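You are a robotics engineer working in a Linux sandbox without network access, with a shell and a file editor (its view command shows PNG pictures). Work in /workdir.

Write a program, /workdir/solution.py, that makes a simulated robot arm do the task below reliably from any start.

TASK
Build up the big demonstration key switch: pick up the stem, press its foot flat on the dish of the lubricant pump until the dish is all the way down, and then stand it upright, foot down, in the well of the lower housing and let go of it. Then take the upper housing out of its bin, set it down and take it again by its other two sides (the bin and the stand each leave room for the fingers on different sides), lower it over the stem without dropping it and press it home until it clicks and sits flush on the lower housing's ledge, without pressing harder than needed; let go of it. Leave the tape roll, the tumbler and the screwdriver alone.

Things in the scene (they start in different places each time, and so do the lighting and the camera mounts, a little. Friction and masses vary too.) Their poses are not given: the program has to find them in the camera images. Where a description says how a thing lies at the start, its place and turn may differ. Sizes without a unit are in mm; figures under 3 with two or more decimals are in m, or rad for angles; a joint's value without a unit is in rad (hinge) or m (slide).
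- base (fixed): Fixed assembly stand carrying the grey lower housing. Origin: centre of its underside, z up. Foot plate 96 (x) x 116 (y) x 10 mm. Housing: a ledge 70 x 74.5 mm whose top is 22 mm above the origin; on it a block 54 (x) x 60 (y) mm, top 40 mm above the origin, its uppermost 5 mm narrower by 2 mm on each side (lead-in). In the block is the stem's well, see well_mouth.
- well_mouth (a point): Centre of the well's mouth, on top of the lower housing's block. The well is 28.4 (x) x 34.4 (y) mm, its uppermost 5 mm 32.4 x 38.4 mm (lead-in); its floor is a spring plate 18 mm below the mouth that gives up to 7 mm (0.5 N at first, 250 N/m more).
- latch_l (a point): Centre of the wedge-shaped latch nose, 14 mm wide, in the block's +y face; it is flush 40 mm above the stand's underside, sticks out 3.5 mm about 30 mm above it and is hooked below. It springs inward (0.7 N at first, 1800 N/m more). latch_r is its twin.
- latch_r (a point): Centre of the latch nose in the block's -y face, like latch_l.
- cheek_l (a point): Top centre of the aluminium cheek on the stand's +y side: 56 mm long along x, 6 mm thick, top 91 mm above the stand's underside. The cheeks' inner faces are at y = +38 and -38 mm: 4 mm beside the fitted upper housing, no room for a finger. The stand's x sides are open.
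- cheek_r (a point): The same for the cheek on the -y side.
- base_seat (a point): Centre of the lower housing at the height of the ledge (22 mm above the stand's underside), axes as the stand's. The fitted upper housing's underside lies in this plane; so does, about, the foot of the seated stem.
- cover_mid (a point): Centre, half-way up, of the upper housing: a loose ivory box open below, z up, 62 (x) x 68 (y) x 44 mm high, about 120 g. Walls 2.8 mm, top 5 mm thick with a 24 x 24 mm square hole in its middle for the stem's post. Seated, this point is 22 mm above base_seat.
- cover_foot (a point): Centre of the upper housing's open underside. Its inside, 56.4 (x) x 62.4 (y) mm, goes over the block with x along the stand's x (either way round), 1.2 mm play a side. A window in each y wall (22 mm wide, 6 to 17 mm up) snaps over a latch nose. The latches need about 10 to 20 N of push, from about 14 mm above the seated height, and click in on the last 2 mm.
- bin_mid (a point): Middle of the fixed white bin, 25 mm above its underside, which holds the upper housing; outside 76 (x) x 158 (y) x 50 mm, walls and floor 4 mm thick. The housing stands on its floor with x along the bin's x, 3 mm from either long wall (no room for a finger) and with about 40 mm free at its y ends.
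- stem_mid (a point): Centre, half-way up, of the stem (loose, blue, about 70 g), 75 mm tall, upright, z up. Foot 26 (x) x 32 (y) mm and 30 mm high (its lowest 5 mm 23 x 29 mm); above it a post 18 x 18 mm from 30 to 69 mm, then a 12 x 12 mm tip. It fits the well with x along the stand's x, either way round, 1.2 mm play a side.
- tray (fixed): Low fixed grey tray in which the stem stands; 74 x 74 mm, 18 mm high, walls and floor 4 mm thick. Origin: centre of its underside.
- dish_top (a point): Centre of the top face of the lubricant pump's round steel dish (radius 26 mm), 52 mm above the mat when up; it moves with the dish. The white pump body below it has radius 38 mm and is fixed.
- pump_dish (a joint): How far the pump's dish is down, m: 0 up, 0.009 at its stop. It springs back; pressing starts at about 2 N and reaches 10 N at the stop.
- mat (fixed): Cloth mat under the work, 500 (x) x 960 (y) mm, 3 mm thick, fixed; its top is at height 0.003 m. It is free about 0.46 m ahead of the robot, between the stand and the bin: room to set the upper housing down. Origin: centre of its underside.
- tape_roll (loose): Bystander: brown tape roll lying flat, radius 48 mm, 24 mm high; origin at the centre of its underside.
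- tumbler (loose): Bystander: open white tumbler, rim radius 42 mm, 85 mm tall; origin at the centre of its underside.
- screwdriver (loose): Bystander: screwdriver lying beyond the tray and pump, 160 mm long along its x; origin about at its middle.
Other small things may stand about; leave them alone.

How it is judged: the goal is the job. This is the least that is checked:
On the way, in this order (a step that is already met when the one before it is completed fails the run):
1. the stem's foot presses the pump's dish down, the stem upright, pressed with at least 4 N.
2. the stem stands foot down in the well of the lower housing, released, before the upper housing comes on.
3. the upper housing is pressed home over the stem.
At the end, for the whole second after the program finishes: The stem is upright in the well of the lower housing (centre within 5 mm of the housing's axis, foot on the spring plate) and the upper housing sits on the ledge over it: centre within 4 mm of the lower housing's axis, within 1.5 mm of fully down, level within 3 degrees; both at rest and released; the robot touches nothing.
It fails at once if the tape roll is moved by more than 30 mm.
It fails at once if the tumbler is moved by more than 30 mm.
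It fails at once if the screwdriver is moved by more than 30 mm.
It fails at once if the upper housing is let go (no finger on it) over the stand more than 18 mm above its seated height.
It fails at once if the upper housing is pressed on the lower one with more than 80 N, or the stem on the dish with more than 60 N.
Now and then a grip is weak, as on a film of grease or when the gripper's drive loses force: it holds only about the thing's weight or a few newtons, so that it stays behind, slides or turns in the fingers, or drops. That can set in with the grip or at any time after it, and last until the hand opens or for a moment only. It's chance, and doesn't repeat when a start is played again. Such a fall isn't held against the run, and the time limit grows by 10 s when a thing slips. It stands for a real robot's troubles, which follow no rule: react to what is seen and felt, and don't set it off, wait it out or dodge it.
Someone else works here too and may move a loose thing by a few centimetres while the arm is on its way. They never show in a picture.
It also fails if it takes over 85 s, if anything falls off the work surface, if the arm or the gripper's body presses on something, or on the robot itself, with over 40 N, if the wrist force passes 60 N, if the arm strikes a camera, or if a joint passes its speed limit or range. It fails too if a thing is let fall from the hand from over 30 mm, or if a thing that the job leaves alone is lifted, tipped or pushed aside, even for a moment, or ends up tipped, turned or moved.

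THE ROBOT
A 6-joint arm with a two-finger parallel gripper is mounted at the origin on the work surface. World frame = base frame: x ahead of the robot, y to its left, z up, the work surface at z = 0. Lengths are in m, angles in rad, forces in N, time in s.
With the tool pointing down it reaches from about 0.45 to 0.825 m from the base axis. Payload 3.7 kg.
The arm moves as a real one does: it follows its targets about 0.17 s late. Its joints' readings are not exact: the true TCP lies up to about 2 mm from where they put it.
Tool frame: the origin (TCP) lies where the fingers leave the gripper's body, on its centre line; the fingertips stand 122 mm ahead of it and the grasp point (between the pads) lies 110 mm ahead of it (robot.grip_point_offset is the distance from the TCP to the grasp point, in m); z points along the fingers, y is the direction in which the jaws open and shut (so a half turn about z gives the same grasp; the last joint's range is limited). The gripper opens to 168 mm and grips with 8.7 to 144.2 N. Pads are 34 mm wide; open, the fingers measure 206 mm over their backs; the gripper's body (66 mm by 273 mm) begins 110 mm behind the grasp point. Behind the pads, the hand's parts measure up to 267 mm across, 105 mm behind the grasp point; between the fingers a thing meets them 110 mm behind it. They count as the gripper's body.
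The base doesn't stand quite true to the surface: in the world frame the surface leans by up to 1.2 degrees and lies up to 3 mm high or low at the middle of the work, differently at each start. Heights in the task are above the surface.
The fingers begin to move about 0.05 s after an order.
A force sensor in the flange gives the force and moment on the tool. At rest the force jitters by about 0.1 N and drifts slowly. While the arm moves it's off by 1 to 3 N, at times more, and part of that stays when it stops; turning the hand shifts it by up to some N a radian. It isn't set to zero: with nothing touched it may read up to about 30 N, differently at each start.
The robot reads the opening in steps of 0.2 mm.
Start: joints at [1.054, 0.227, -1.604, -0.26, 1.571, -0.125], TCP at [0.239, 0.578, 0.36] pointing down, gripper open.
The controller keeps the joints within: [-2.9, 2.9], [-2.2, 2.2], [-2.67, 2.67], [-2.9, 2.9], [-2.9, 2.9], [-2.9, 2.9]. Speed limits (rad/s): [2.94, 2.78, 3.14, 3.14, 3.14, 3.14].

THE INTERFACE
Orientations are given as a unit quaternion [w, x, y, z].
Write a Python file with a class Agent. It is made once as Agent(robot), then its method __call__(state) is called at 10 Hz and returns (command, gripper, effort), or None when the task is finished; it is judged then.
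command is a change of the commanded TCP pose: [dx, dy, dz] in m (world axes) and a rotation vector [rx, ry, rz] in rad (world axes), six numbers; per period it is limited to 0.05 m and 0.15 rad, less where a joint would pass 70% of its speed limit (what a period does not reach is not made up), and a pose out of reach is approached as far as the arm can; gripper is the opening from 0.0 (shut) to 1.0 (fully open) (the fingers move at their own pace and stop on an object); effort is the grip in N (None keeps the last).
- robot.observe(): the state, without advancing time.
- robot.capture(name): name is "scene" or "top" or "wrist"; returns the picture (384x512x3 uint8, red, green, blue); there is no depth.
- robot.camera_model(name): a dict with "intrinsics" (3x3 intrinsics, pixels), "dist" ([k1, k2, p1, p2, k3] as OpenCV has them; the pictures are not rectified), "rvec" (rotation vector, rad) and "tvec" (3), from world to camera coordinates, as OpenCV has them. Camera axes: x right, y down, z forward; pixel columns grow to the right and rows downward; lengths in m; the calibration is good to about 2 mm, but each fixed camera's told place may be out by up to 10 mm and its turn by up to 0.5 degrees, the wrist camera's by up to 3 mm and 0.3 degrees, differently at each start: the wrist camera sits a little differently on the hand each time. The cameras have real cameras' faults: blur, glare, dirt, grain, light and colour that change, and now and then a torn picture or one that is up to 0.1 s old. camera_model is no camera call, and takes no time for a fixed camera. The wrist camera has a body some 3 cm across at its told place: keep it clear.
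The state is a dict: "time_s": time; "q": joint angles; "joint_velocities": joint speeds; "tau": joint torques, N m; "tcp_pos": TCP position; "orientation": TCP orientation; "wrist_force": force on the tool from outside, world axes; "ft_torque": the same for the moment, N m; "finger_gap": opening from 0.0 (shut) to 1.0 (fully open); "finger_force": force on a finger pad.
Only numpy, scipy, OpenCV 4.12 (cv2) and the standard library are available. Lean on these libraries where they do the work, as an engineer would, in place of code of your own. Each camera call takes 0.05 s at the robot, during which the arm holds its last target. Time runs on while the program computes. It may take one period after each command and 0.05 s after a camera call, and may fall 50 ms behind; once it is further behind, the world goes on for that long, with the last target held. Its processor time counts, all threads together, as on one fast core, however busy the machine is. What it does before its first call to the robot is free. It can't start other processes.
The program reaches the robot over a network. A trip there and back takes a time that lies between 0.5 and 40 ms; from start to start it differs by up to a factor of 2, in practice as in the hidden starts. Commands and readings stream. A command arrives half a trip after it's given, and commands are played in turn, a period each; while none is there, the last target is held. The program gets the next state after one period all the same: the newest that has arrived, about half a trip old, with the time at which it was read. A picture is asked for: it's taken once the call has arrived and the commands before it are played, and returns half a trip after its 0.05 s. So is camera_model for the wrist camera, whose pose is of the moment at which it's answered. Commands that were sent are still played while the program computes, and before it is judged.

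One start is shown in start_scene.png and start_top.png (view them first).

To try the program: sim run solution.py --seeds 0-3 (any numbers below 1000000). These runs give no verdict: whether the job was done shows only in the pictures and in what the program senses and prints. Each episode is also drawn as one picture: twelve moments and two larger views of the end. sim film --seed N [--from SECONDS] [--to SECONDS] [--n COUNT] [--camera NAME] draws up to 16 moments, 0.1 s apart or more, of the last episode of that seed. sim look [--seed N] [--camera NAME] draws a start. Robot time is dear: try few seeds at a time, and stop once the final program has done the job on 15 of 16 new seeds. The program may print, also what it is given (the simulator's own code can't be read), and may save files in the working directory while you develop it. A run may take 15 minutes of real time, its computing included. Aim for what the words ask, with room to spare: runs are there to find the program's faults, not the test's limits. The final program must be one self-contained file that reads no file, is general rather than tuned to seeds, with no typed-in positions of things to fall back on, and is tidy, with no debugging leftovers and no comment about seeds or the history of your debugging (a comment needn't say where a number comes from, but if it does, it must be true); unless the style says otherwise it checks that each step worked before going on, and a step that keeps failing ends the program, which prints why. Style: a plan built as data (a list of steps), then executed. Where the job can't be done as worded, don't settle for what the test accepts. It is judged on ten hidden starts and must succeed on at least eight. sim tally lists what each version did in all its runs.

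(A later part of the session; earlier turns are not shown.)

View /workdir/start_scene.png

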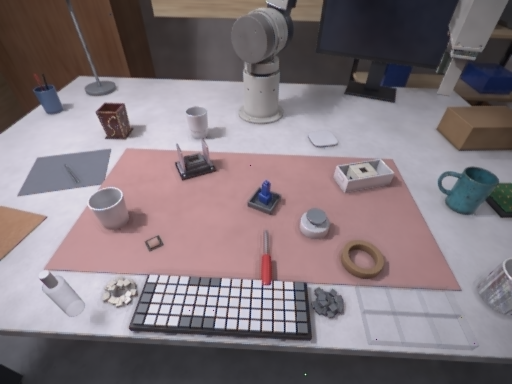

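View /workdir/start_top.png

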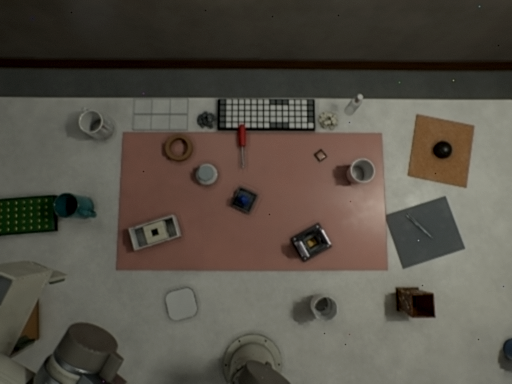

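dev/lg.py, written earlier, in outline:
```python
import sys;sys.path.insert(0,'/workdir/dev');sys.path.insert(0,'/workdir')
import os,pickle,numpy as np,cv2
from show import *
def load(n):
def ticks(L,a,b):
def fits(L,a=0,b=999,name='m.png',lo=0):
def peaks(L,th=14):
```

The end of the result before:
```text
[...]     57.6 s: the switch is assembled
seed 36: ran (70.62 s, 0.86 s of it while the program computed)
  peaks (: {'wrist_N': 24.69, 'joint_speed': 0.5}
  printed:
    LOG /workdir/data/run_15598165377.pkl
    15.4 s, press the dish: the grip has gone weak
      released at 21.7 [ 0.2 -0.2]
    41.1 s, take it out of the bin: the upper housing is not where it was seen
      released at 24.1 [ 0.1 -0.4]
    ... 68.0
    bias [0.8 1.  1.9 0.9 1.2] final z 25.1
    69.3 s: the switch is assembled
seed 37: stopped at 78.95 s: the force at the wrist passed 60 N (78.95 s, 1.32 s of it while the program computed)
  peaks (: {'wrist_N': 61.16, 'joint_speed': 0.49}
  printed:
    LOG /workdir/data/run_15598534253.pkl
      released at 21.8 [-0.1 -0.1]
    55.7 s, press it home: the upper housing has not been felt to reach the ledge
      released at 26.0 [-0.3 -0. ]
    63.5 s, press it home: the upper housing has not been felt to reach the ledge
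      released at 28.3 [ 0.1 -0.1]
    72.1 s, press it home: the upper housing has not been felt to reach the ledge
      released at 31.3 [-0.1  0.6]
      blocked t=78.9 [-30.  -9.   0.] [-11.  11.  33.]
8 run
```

```bash
cd /workdir; python3 -c "
import sys;sys.path.insert(0,'dev')
from lg import *
L=load('534253');print([(round(t,1),n) for t,n in L['steps']]);fl(L);ticks(L,51,56);fits(L,0,60)
L=load('165377');fl(L,38,46);fits(L,38,46,'m2.png')
"
```

View /workdir/m.png

View /workdir/m2.png

```text
[(0.0, 'survey the table'), (0.5, 'measure the stand'), (5.3, 'measure the pump'), (6.9, 'find the stem'), (10.7, 'take the stem'), (15.3, 'press the dish'), (20.2, 'stand the stem in the well'), (27.3, 'check the stem'), (28.4, 'find the upper housing in the bin'), (31.2, 'take it out of the bin'), (35.5, 'set it down'), (40.7, 'find it again'), (43.5, 'take it by its other sides'), (47.0, 'lower it over the stem'), (55.5, 'press it home'), (56.6, 'find it again'), (58.4, 'take it by its other sides'), (62.1, 'lower it over the stem'), (62.5, 'press it home'), (64.1, 'find it again'), (65.9, 'take it by its other sides'), (69.7, 'lower it over the stem'), (70.2, 'press it home'), (72.7, 'find it again'), (74.5, 'take it by its other sides'), (78.2, 'lower it over the stem')]
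stand [3] 4.1 (10, 10, 3, 0.5, 0.5, 10) [-0.91  0.04 -0.24] [ 517.1  -188.13    2.76] yaw 11.6 q 0.77
stand [3, 4] 5.3 (10, 10, 4, 0.6, 0.6, 10) [ 0.26 -0.66  0.96] [ 517.49 -188.73    3.96] yaw 11.6 q 0.83
stem [6] 8.8 (8, 8, 1, 0.3, 0.3, 10) [-0.78 -0.45  0.03] [588.26 160.94   3.69] yaw 51.1 q 1.00
stem [7] 10.7 (8, 8, 1, 0.3, 0.3, 10) [ 0.06 -0.29  0.02] [588.95 161.55   3.68] yaw 51.1 q 1.00
stem [7, 8] 12.1 (5, 5, 3, 0.4, 0.4, 10) [ 0.18 -0.58 -1.48] [589.52 161.7    2.18] yaw 50.1 q 0.93
stem [8] 12.1 (5, 5, 0.1, 0.1, 0.1, 5) [ 0.33 -0.38  0.  ] [590.02 161.71   2.18] yaw 50.0 q 0.79
stem [9] 17.1 (3, 3, 0.3, 0.3, 0.3, 1) [ 0.18 -0.19 -0.01] [ 676.23 -160.13   68.17] yaw 0.1 q 0.94
stem [10] 22.0 (3, 3, 0.3, 0.3, 0.3, 1) [-0.16 -0.28 -0.01] [ 516.96 -186.08  108.48] yaw 11.5 q 0.96
stem [11] 28.4 (0.7, 0.7, 4, 0.5, 0.5, 3) [ 0.01 -0.04 -0.27] [ 517.53 -188.17   25.69] yaw 12.4 q 0.91
stem [11] 28.4 (0.7, 0.7, 4, 0.5, 0.5, 3) [-0.14 -0.52 -7.45] [ 517.48 -188.63   28.51] yaw 12.4 q 0.87
stem [11] 28.4 (0.7, 0.7, 4, 0.5, 0.5, 3) [-0.55 -0.36 -4.95] [ 517.05 -188.39   39.01] yaw 12.6 q 0.60
upper [12] 31.2 (8, 8, 2, 0.4, 0.4, 10) [-0.49 -1.28 -0.86] [465.35 360.78  -1.31] yaw -0.2 q 0.85
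upper [12] 31.2 (8, 8, 2, 0.4, 0.4, 10) [-3.63  0.32  0.13] [465.52 358.44  -0.29] yaw 89.9 q 0.66
upper [12] 31.2 (3, 3, 2, 0.4, 0.4, 5) [-0.26  0.32 -0.39] [465.09 361.09  -1.7 ] yaw -0.2 q 0.48
upper [12] 31.2 (3, 3, 2, 0.4, 0.4, 5) [-2.27  0.24  1.51] [465.1  358.53   0.23] yaw 89.9 q 0.38
upper [12, 13] 32.7 (5, 5, 3, 0.4, 0.4, 10) [ 0.04 -0.64 -2.28] [465.41 360.78  -2.72] yaw -0.4 q 0.86
upper [13] 32.7 (5, 5, 0.1, 0.1, 0.1, 5) [-0.01  0.08 -0.  ] [465.4  360.87  -2.73] yaw -0.6 q 0.88
upper [14] 38.0 (3, 3, 0.3, 0.3, 0.3, 1) [-0.39  0.12 -0.01] [472.09   0.05  36.89] yaw 0.2 q 0.91
upper [15] 43.5 (8, 8, 2, 0.4, 0.4, 10) [-0.25  0.49 -0.02] [470.    -1.62   0.55] yaw -0.1 q 0.90
upper [15] 43.5 (8, 8, 2, 0.4, 0.4, 10) [ 0.37  0.28 -0.26] [469.98  -1.74   0.31] yaw 96.9 q 0.35
upper [15] 43.5 (3, 3, 2, 0.4, 0.4, 5) [-0.18  0.22  0.52] [469.82  -1.39   1.06] yaw -0.2 q 0.54
upper [15] 43.5 (3, 3, 2, 0.4, 0.4, 5) [1.43 3.58 0.61] [466.43  -0.18   1.13] yaw 90.5 q 0.20
upper [15, 16] 44.8 (5, 5, 3, 0.4, 0.4, 10) [ 0.34 -0.9   0.19] [470.26  -1.73   0.77] yaw 0.2 q 0.94
upper [16] 44.8 (5, 5, 0.1, 0.1, 0.1, 5) [ 0.18 -0.07 -0.  ] [470.44  -1.79   0.77] yaw 0.1 q 0.98
upper [17] 49.6 (3, 3, 0.3, 0.3, 0.3, 1) [-0.28 -1.45 -0.04] [ 517.35 -187.33  113.53] yaw 11.5 q 1.00
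upper [18] 56.2 (1.5, 1.5, 3, 3, 3, 1) [-0.14 -0.12 -0.61] [ 517.26 -188.2    29.96] yaw 11.2 q 1.00
upper [18] 56.2 (1.5, 1.5, 3, 3, 3, 1) [ 0.33 -1.48 -2.41] [ 517.97 -189.19   42.18] yaw 11.5 q 0.83
upper [18] 56.2 (1.5, 1.5, 3, 3, 3, 1) [-0.36 -0.4  -3.52] [ 517.09 -188.43   34.06] yaw 11.1 q 0.95
upper [18] 56.2 (1.5, 1.5, 3, 3, 3, 1) [0.08 0.01 1.83] [ 517.45 -188.13   25.4 ] yaw 11.3 q 1.00
upper [18] 56.2 (1.5, 1.5, 3, 3, 3, 1) [0.08 0.01 3.19] [ 517.46 -188.24   19.76] yaw 11.7 q 0.74
upper [18] 56.2 (1.5, 1.5, 3, 3, 3, 1) [-0.29 -0.    0.91] [ 517.12 -188.53    9.49] yaw 11.4 q 0.53
upper [18] 56.2 (1.5, 1.5, 3, 3, 3, 1) [-0.86 -0.99 -0.89] [ 516.78 -189.85   -2.29] yaw 11.4 q 0.51
upper [19] 58.4 (8, 8, 2, 0.4, 0.4, 10) [ 0.09 -0.55 -4.18] [ 517.48 -188.88   90.94] yaw 11.3 q 0.53
upper [19] 58.4 (8, 8, 2, 0.4, 0.4, 10) [ 0.69  4.52 -0.47] [ 512.71 -188.49   94.63] yaw 101.4 q 0.44
upper [19] 58.4 (8, 8, 2, 0.4, 0.4, 10) [ 0.45  1.56 -3.47] [ 517.41 -186.68   52.61] yaw 12.6 q 0.49
upper [19] 58.4 (8, 8, 2, 0.4, 0.4, 10) [ 0.96 -0.12  0.45] [ 517.2  -187.26   56.54] yaw 101.5 q 0.73
upper [19] 58.4 (8, 8, 2, 0.4, 0.4, 10) [-0.22  0.59 -1.55] [ 516.94 -187.7    37.54] yaw 11.4 q 0.87
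upper [19] 58.4 (8, 8, 2, 0.4, 0.4, 10) [-1.92  3.59 -0.7 ] [ 514.12 -190.8    38.44] yaw 101.5 q 0.58
upper [19] 58.4 (8, 8, 2, 0.4, 0.4, 10) [-0.26  0.19  0.41] [ 516.96 -188.05   26.51] yaw 11.5 q 0.95
upper [19] 58.4 (8, 8, 2, 0.4, 0.4, 10) [-5.18  0.18 -2.75] [ 518.09 -193.36   23.45] yaw 101.4 q 0.62
upper [19] 58.4 (3, 3, 2, 0.4, 0.4, 5) [-0.02  0.04  0.46] [ 516.94 -188.01   26.97] yaw 11.4 q 0.49
upper [19] 58.4 (3, 3, 2, 0.4, 0.4, 5) [-5.17 -0.03 -2.65] [ 518.03 -193.16   23.96] yaw 101.6 q 0.35
upper [19, 20] 60.0 (5, 5, 3, 0.4, 0.4, 10) [  0.24   1.46 -11.76] [ 516.98 -186.31   83.31] yaw 11.6 q 0.45
upper [19, 20] 60.0 (5, 5, 3, 0.4, 0.4, 10) [-0.13  0.2  -8.96] [ 516.8  -187.38   47.14] yaw 11.3 q 0.55
upper [19, 20] 60.0 (5, 5, 3, 0.4, 0.4, 10) [-0.17 -0.57 -4.49] [ 516.88 -187.98   34.62] yaw 11.4 q 0.85
upper [19, 20] 60.0 (5, 5, 3, 0.4, 0.4, 10) [-0.14 -0.62  5.89] [ 516.88 -187.77   32.  ] yaw 11.5 q 0.86
upper [20] 60.0 (5, 5, 0.1, 0.1, 0.1, 5) [-0.14  0.   -0.  ] [ 516.74 -187.8    32.  ] yaw 11.8 q 0.78
upper [21] 65.9 (8, 8, 2, 0.4, 0.4, 10) [-0.18 -0.5  -4.1 ] [ 517.5  -188.86   91.01] yaw 11.4 q 0.53
upper [21] 65.9 (8, 8, 2, 0.4, 0.4, 10) [ 0.74  4.79 -0.59] [ 512.73 -188.5    94.51] yaw 101.4 q 0.49
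upper [21] 65.9 (8, 8, 2, 0.4, 0.4, 10) [-0.26  0.76 -0.31] [ 517.18 -187.51   55.78] yaw 3.0 q 0.43
upper [21] 65.9 (8, 8, 2, 0.4, 0.4, 10) [0.8  0.19 0.35] [ 517.24 -187.45   56.44] yaw 101.6 q 0.69
upper [21] 65.9 (8, 8, 2, 0.4, 0.4, 10) [-0.81  0.41 -1.7 ] [ 516.73 -187.96   37.4 ] yaw 11.6 q 0.90
upper [21] 65.9 (8, 8, 2, 0.4, 0.4, 10) [-1.77 -2.99 -0.09] [ 520.88 -189.31   39.04] yaw 101.6 q 0.58
upper [21] 65.9 (8, 8, 2, 0.4, 0.4, 10) [-0.9   0.07  0.34] [ 516.72 -188.25   26.44] yaw 11.6 q 0.94
upper [21] 65.9 (8, 8, 2, 0.4, 0.4, 10) [-5.28  0.87 -2.78] [ 517.82 -193.54   23.42] yaw 101.8 q 0.66
upper [21] 65.9 (3, 3, 2, 0.4, 0.4, 5) [-0.03 -0.04  0.45] [ 516.7  -188.28   26.89] yaw 11.6 q 0.49
upper [21] 65.9 (3, 3, 2, 0.4, 0.4, 5) [-3.67  0.02 -2.72] [ 517.44 -191.9    23.79] yaw 101.8 q 0.28
upper [21, 22] 67.5 (5, 5, 3, 0.4, 0.4, 10) [ 0.44 -1.09 -7.73] [ 517.53 -188.85   87.4 ] yaw 11.4 q 0.40
upper [21, 22] 67.5 (5, 5, 3, 0.4, 0.4, 10) [-0.18  0.19 -8.79] [ 516.54 -187.57   47.31] yaw 11.5 q 0.53
upper [21, 22] 67.5 (5, 5, 3, 0.4, 0.4, 10) [-0.18 -0.56 -4.02] [ 516.64 -188.15   35.09] yaw 11.5 q 0.81
upper [21, 22] 67.5 (5, 5, 3, 0.4, 0.4, 10) [-0.14 -0.63  6.06] [ 516.63 -187.97   32.17] yaw 11.6 q 0.81
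upper [22] 67.5 (5, 5, 0.1, 0.1, 0.1, 5) [-0.29  0.42 -0.  ] [ 516.27 -187.79   35.08] yaw 11.1 q 0.79
upper [23] 74.5 (8, 8, 2, 0.4, 0.4, 10) [-0.2   1.74 -4.22] [ 516.51 -185.81   90.84] yaw 11.5 q 0.56
upper [23] 74.5 (8, 8, 2, 0.4, 0.4, 10) [-0.07  4.77 -0.66] [ 512.38 -188.44   94.44] yaw 101.5 q 0.47
upper [23] 74.5 (8, 8, 2, 0.4, 0.4, 10) [ 1.46  2.45 -0.73] [ 518.15 -184.78   55.31] yaw 12.1 q 0.50
upper [23] 74.5 (8, 8, 2, 0.4, 0.4, 10) [0.35 0.25 0.32] [ 516.9  -187.15   56.4 ] yaw 101.6 q 0.72
upper [23] 74.5 (8, 8, 2, 0.4, 0.4, 10) [-0.66 -0.08 -1.52] [ 516.65 -187.71   37.57] yaw 11.7 q 0.92
upper [23] 74.5 (8, 8, 2, 0.4, 0.4, 10) [-2.15 -3.08 -0.21] [ 520.73 -188.97   38.91] yaw 101.7 q 0.59
upper [23] 74.5 (8, 8, 2, 0.4, 0.4, 10) [-0.74 -0.46  0.37] [ 516.7  -188.09   26.47] yaw 11.7 q 0.96
upper [23] 74.5 (8, 8, 2, 0.4, 0.4, 10) [-5.71  0.71 -2.72] [ 517.79 -193.27   23.47] yaw 101.9 q 0.67
upper [23] 74.5 (3, 3, 2, 0.4, 0.4, 5) [-0.02 -0.06  0.4 ] [ 516.69 -188.14   26.87] yaw 11.7 q 0.50
upper [23] 74.5 (3, 3, 2, 0.4, 0.4, 5) [-5.13  0.01 -2.71] [ 517.73 -193.16   23.85] yaw 101.9 q 0.37
upper [23, 24] 76.2 (5, 5, 3, 0.4, 0.4, 10) [ 0.31  1.38 -7.31] [ 516.56 -185.96   87.77] yaw 11.5 q 0.41
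upper [23, 24] 76.2 (5, 5, 3, 0.4, 0.4, 10) [-0.11  0.11 -9.3 ] [ 516.47 -187.35   46.8 ] yaw 11.4 q 0.57
upper [23, 24] 76.2 (5, 5, 3, 0.4, 0.4, 10) [-0.2  -0.58 -4.95] [ 516.55 -187.97   34.16] yaw 11.5 q 0.86
upper [23, 24] 76.2 (5, 5, 3, 0.4, 0.4, 10) [-0.17 -0.38  5.75] [ 516.54 -187.58   31.86] yaw 11.7 q 0.85
upper [24] 76.2 (5, 5, 0.1, 0.1, 0.1, 5) [-0.22  0.36 -0.  ] [ 516.26 -187.66   34.15] yaw 11.2 q 0.79
51.02 [ 516.78 -184.69  213.51] [ 0.15  0.19 14.56] [-0.59 -0.57  1.61] [ 26.81 -37.38 -34.49] gap 61.8 ff 50.0
51.12 [ 516.79 -184.78  208.51] [ 0.15  0.27 15.41] [ 0.35 -0.45  1.83] [ 28.1  -37.78 -34.91] gap 61.8 ff 50.0
51.23 [ 516.79 -184.87  203.51] [-0.11  0.5  14.76] [ 1.04 -0.73  0.36] [ 28.48 -36.74 -34.57] gap 61.8 ff 50.0
51.33 [ 516.8  -184.89  202.52] [-0.21  0.56 10.48] [ 0.67 -1.58  0.21] [ 27.75 -36.1  -33.78] gap 61.8 ff 50.0
51.42 [ 516.8  -184.93  200.52] [-0.16  0.57  7.69] [ 0.32 -0.96  0.04] [ 26.85 -38.62 -34.43] gap 61.8 ff 50.0
51.52 [ 516.8  -184.96  198.52] [-0.32  0.69  5.66] [-0.23 -1.12 -0.93] [ 29.8  -35.42 -34.28] gap 61.8 ff 50.0
51.62 [ 516.8  -185.    196.52] [-0.13  0.51  5.97] [ 0.06 -0.99  0.51] [ 28.   -36.06 -34.68] gap 61.8 ff 50.0
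51.73 [ 516.81 -185.03  194.52] [0.16 0.25 6.75] [ 0.32 -0.52  1.17] [ 28.11 -37.96 -34.99] gap 61.8 ff 50.0
51.83 [ 516.81 -185.07  192.52] [0.21 0.13 6.81] [ 0.46 -0.27  1.08] [ 27.91 -36.25 -35.1 ] gap 61.8 ff 50.0
51.92 [ 516.81 -185.09  191.52] [0.14 0.09 5.54] [ 0.76 -1.12  0.08] [ 27.78 -38.12 -33.85] gap 61.8 ff 50.0
52.02 [ 516.81 -185.1   190.72] [0.05 0.09 4.18] [ 0.41 -0.41 -0.16] [ 28.11 -38.04 -34.61] gap 61.8 ff 50.0
52.12 [ 516.82 -185.12  189.92] [-0.07  0.13  3.15] [ 0.37 -0.16 -0.39] [ 28.74 -38.87 -35.01] gap 61.8 ff 50.0
52.23 [ 516.82 -185.13  189.12] [-0.08  0.14  2.86] [ 0.93 -0.43  0.29] [ 27.92 -37.67 -34.42] gap 61.8 ff 50.0
52.33 [ 516.82 -185.15  188.32] [-0.02  0.12  2.98] [ 1.18 -0.45  0.21] [ 28.65 -38.73 -34.25] gap 61.8 ff 50.0
52.42 [ 516.82 -185.16  187.52] [0.02 0.12 3.05] [ 1.21 -0.76  0.61] [ 27.56 -38.04 -34.1 ] gap 61.8 ff 50.0
52.52 [ 516.82 -185.18  186.72] [0.01 0.13 2.99] [ 1.2  -0.81  0.24] [ 27.83 -37.28 -34.11] gap 61.8 ff 50.0
52.62 [ 516.82 -185.19  185.92] [-0.01  0.16  2.92] [ 0.62 -0.58  0.83] [ 27.8  -36.12 -34.09] gap 61.8 ff 50.0
52.73 [ 516.82 -185.21  185.12] [-0.03  0.18  2.89] [ 0.68 -0.77  0.64] [ 27.57 -36.45 -34.29] gap 61.8 ff 50.0
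52.83 [ 516.82 -185.22  184.32] [-0.04  0.2   2.88] [ 0.6  -1.03  0.69] [ 27.13 -36.53 -33.19] gap 61.8 ff 50.0
52.92 [ 516.82 -185.24  183.52] [-0.04  0.22  2.88] [ 0.32 -0.81  1.05] [ 27.58 -36.42 -33.32] gap 61.8 ff 50.0
53.02 [ 516.83 -185.25  182.72] [-0.03  0.23  2.87] [ 0.44 -0.86  0.83] [ 27.08 -36.09 -34.04] gap 61.8 ff 50.0
53.12 [ 516.83 -185.26  181.92] [-0.03  0.23  2.87] [ 0.47 -0.47  0.96] [ 28.16 -35.79 -34.29] gap 61.8 ff 50.0
53.23 [ 516.83 -185.27  181.52] [-0.05  0.17  2.46] [ 0.06 -0.77  0.72] [ 27.56 -35.28 -34.63] gap 61.8 ff 50.0
53.33 [ 516.83 -185.28  180.92] [-0.03  0.16  2.28] [ 0.54 -0.    1.63] [ 56.78 -29.56 -34.95] gap 61.8 ff 50.0
53.42 [ 516.83 -185.29  180.32] [-0.04  0.18  2.18] [0.28 0.75 1.82] [ 66.96 -28.57 -34.3 ] gap 61.8 ff 50.0
53.52 [ 516.83 -185.3   179.72] [0.02 0.16 2.34] [0.18 0.43 2.99] [ 61.71 -17.49 -33.6 ] gap 61.8 ff 50.0
53.62 [ 516.83 -185.32  179.12] [0.09 0.12 2.5 ] [0.32 0.23 4.04] [ 63.84 -19.7  -34.69] gap 61.8 ff 50.0
53.73 [ 516.83 -185.33  178.52] [0.13 0.12 2.56] [0.45 0.   4.57] [ 67.83 -26.28 -33.72] gap 61.8 ff 50.0
53.83 [ 516.83 -185.34  177.92] [0.14 0.13 2.56] [0.52 0.69 5.05] [ 68.39 -30.26 -34.31] gap 61.8 ff 50.0
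53.92 [ 516.83 -185.35  177.32] [0.12 0.15 2.57] [0.62 0.68 5.6 ] [ 66.68 -32.37 -34.89] gap 61.8 ff 50.0
54.02 [ 516.84 -185.36  176.72] [0.09 0.17 2.59] [1.09 0.45 6.38] [ 66.84 -36.72 -34.25] gap 61.8 ff 50.0
54.12 [ 516.84 -185.37  176.12] [0.05 0.13 2.61] [0.78 0.78 6.72] [ 69.68 -35.48 -34.03] gap 61.8 ff 50.0
54.23 [ 516.84 -185.38  175.52] [0.04 0.11 2.67] [0.26 0.85 8.06] [ 71.53 -27.23 -34.45] gap 61.8 ff 50.0
54.33 [ 516.84 -185.39  174.92] [0.03 0.1  2.74] [0.47 0.85 8.88] [ 74.66 -21.33 -33.75] gap 61.8 ff 50.0
54.42 [ 516.84 -185.4   174.32] [0.05 0.1  2.81] [0.33 0.38 9.16] [ 73.99 -19.3  -33.69] gap 61.8 ff 50.0
54.52 [ 516.85 -185.41  173.72] [-0.01  0.19  2.76] [2.51 0.92 5.12] [ 62.19 -94.85 -39.5 ] gap 61.8 ff 50.0
54.62 [ 516.87 -185.42  173.12] [-0.12  0.26  2.61] [3.11 0.12 1.76] [  58.63 -114.62  -29.69] gap 61.8 ff 50.0
54.73 [ 516.87 -185.44  172.52] [-0.27  0.31  2.42] [ 1.36 -1.32  5.51] [ 21.85 -63.6  -32.36] gap 61.8 ff 50.0
54.83 [ 516.88 -185.45  171.92] [-0.34  0.28  2.38] [ 1.45 -0.89  5.51] [ 22.34 -60.53 -33.73] gap 61.8 ff 50.0
54.92 [ 516.88 -185.46  171.32] [-0.38  0.26  2.34] [ 1.25 -0.7   5.43] [ 22.07 -54.77 -33.39] gap 61.8 ff 50.0
55.02 [ 516.88 -185.47  170.72] [-0.39  0.23  2.29] [ 0.61 -0.78  5.96] [ 21.94 -44.88 -32.84] gap 61.8 ff 50.0
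55.12 [ 516.88 -185.48  170.12] [-0.38  0.21  2.24] [ 0.43 -1.44  5.6 ] [ 22.04 -37.85 -33.19] gap 61.8 ff 50.0
55.23 [ 516.88 -185.49  169.52] [-0.34  0.2   2.21] [ 0.22 -1.08  5.82] [ 23.02 -31.17 -34.46] gap 61.8 ff 50.0
55.33 [ 516.88 -185.5   168.92] [-0.28  0.17  2.19] [ 0.   -0.44  5.93] [ 22.27 -23.71 -34.5 ] gap 61.8 ff 50.0
55.42 [ 516.89 -185.54  168.52] [-0.41  0.09  1.76] [ 2.64 -3.42  1.48] [ -71.97 -100.33  -28.31] gap 61.8 ff 50.0
55.52 [ 516.91 -185.54  168.32] [-0.48  0.39  1.04] [ 2.77 -0.13  3.85] [  21.19 -103.42  -27.85] gap 61.8 ff 50.0
55.62 [ 516.91 -185.54  169.18] [-0.33  0.28  0.  ] [-5.99  3.17 16.06] [159.56 214.24 -31.62] gap 61.8 ff 50.0
55.73 [ 516.91 -185.54  169.18] [-0.2   0.22 -0.05] [-7.15  3.21 19.01] [177.65 249.47 -30.58] gap 61.8 ff 50.0
55.83 [ 516.91 -185.54  169.18] [-0.19  0.21 -0.07] [-8.03  3.47 20.74] [185.97 282.44 -29.99] gap 61.8 ff 50.0
55.92 [ 516.91 -185.54  169.18] [-0.19  0.21 -0.07] [-8.1   3.68 20.68] [186.06 283.03 -30.68] gap 61.8 ff 50.0
upper [15] 39.6 (8, 8, 2, 0.4, 0.4, 10) [-0.32 -0.16 -0.34] [ 513.67 -326.19    7.46] yaw -1.1 q 0.91
upper [15] 39.6 (8, 8, 2, 0.4, 0.4, 10) [0.04 2.11 0.65] [ 511.89 -325.99    8.47] yaw 95.4 q 0.43
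upper [15] 39.6 (3, 3, 2, 0.4, 0.4, 5) [0.14 0.9  0.09] [ 513.84 -325.29    7.56] yaw -0.7 q 0.51
upper [15] 39.6 (3, 3, 2, 0.4, 0.4, 5) [1.46 2.66 1.11] [ 511.05 -324.68    8.59] yaw 92.6 q 0.28
upper [15, 16] 41.1 (5, 5, 3, 0.4, 0.4, 10) [-0.1   0.17  1.71] [ 513.9  -325.97    9.52] yaw -1.1 q 0.85
upper [16] 41.1 (5, 5, 0.1, 0.1, 0.1, 5) [ 2.55 -0.02  0.  ] [ 516.44 -326.04    9.51] yaw -0.9 q 0.70
upper [17] 42.6 (8, 8, 2, 0.4, 0.4, 10) [-0.08 -0.59 -0.18] [ 513.58 -326.78    7.63] yaw -1.0 q 0.90
upper [17] 42.6 (8, 8, 2, 0.4, 0.4, 10) [-0.56  1.37  0.4 ] [ 512.3  -326.73    8.22] yaw 94.9 q 0.46
upper [17] 42.6 (3, 3, 2, 0.4, 0.4, 5) [ 0.09 -0.    0.28] [ 513.67 -326.78    7.91] yaw -1.0 q 0.54
upper [17] 42.6 (3, 3, 2, 0.4, 0.4, 5) [-0.05  1.32  0.96] [ 512.26 -326.8     8.6 ] yaw 94.7 q 0.29
upper [17, 18] 44.1 (5, 5, 3, 0.4, 0.4, 10) [-0.05  0.59  1.85] [ 513.86 -326.11    9.66] yaw -0.9 q 0.83
upper [18] 44.1 (5, 5, 0.1, 0.1, 0.1, 5) [ 2.37 -0.13  0.  ] [ 516.22 -326.28    9.65] yaw -1.0 q 0.71
```

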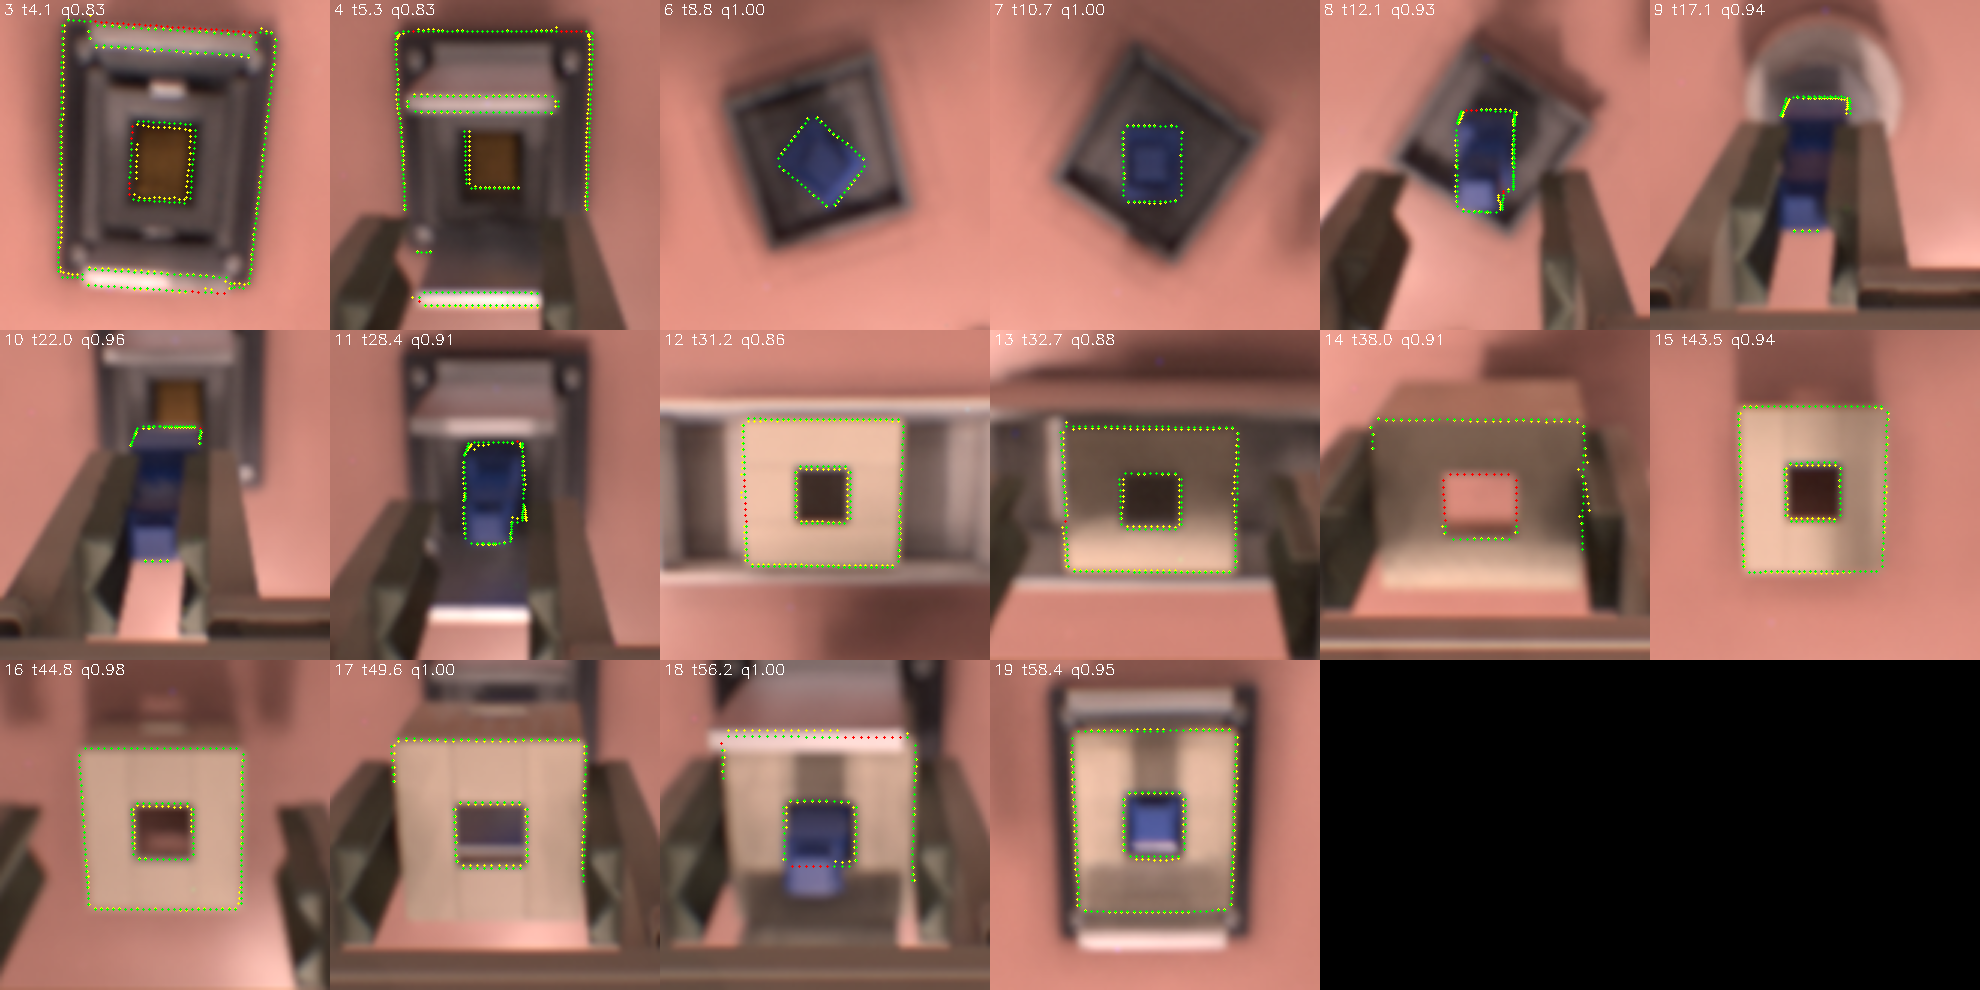

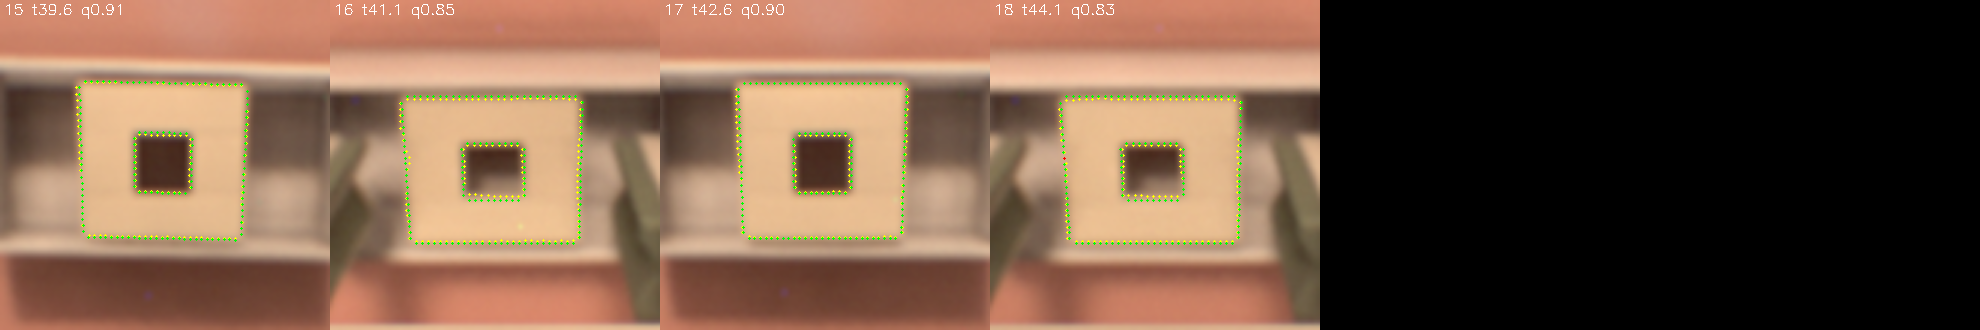

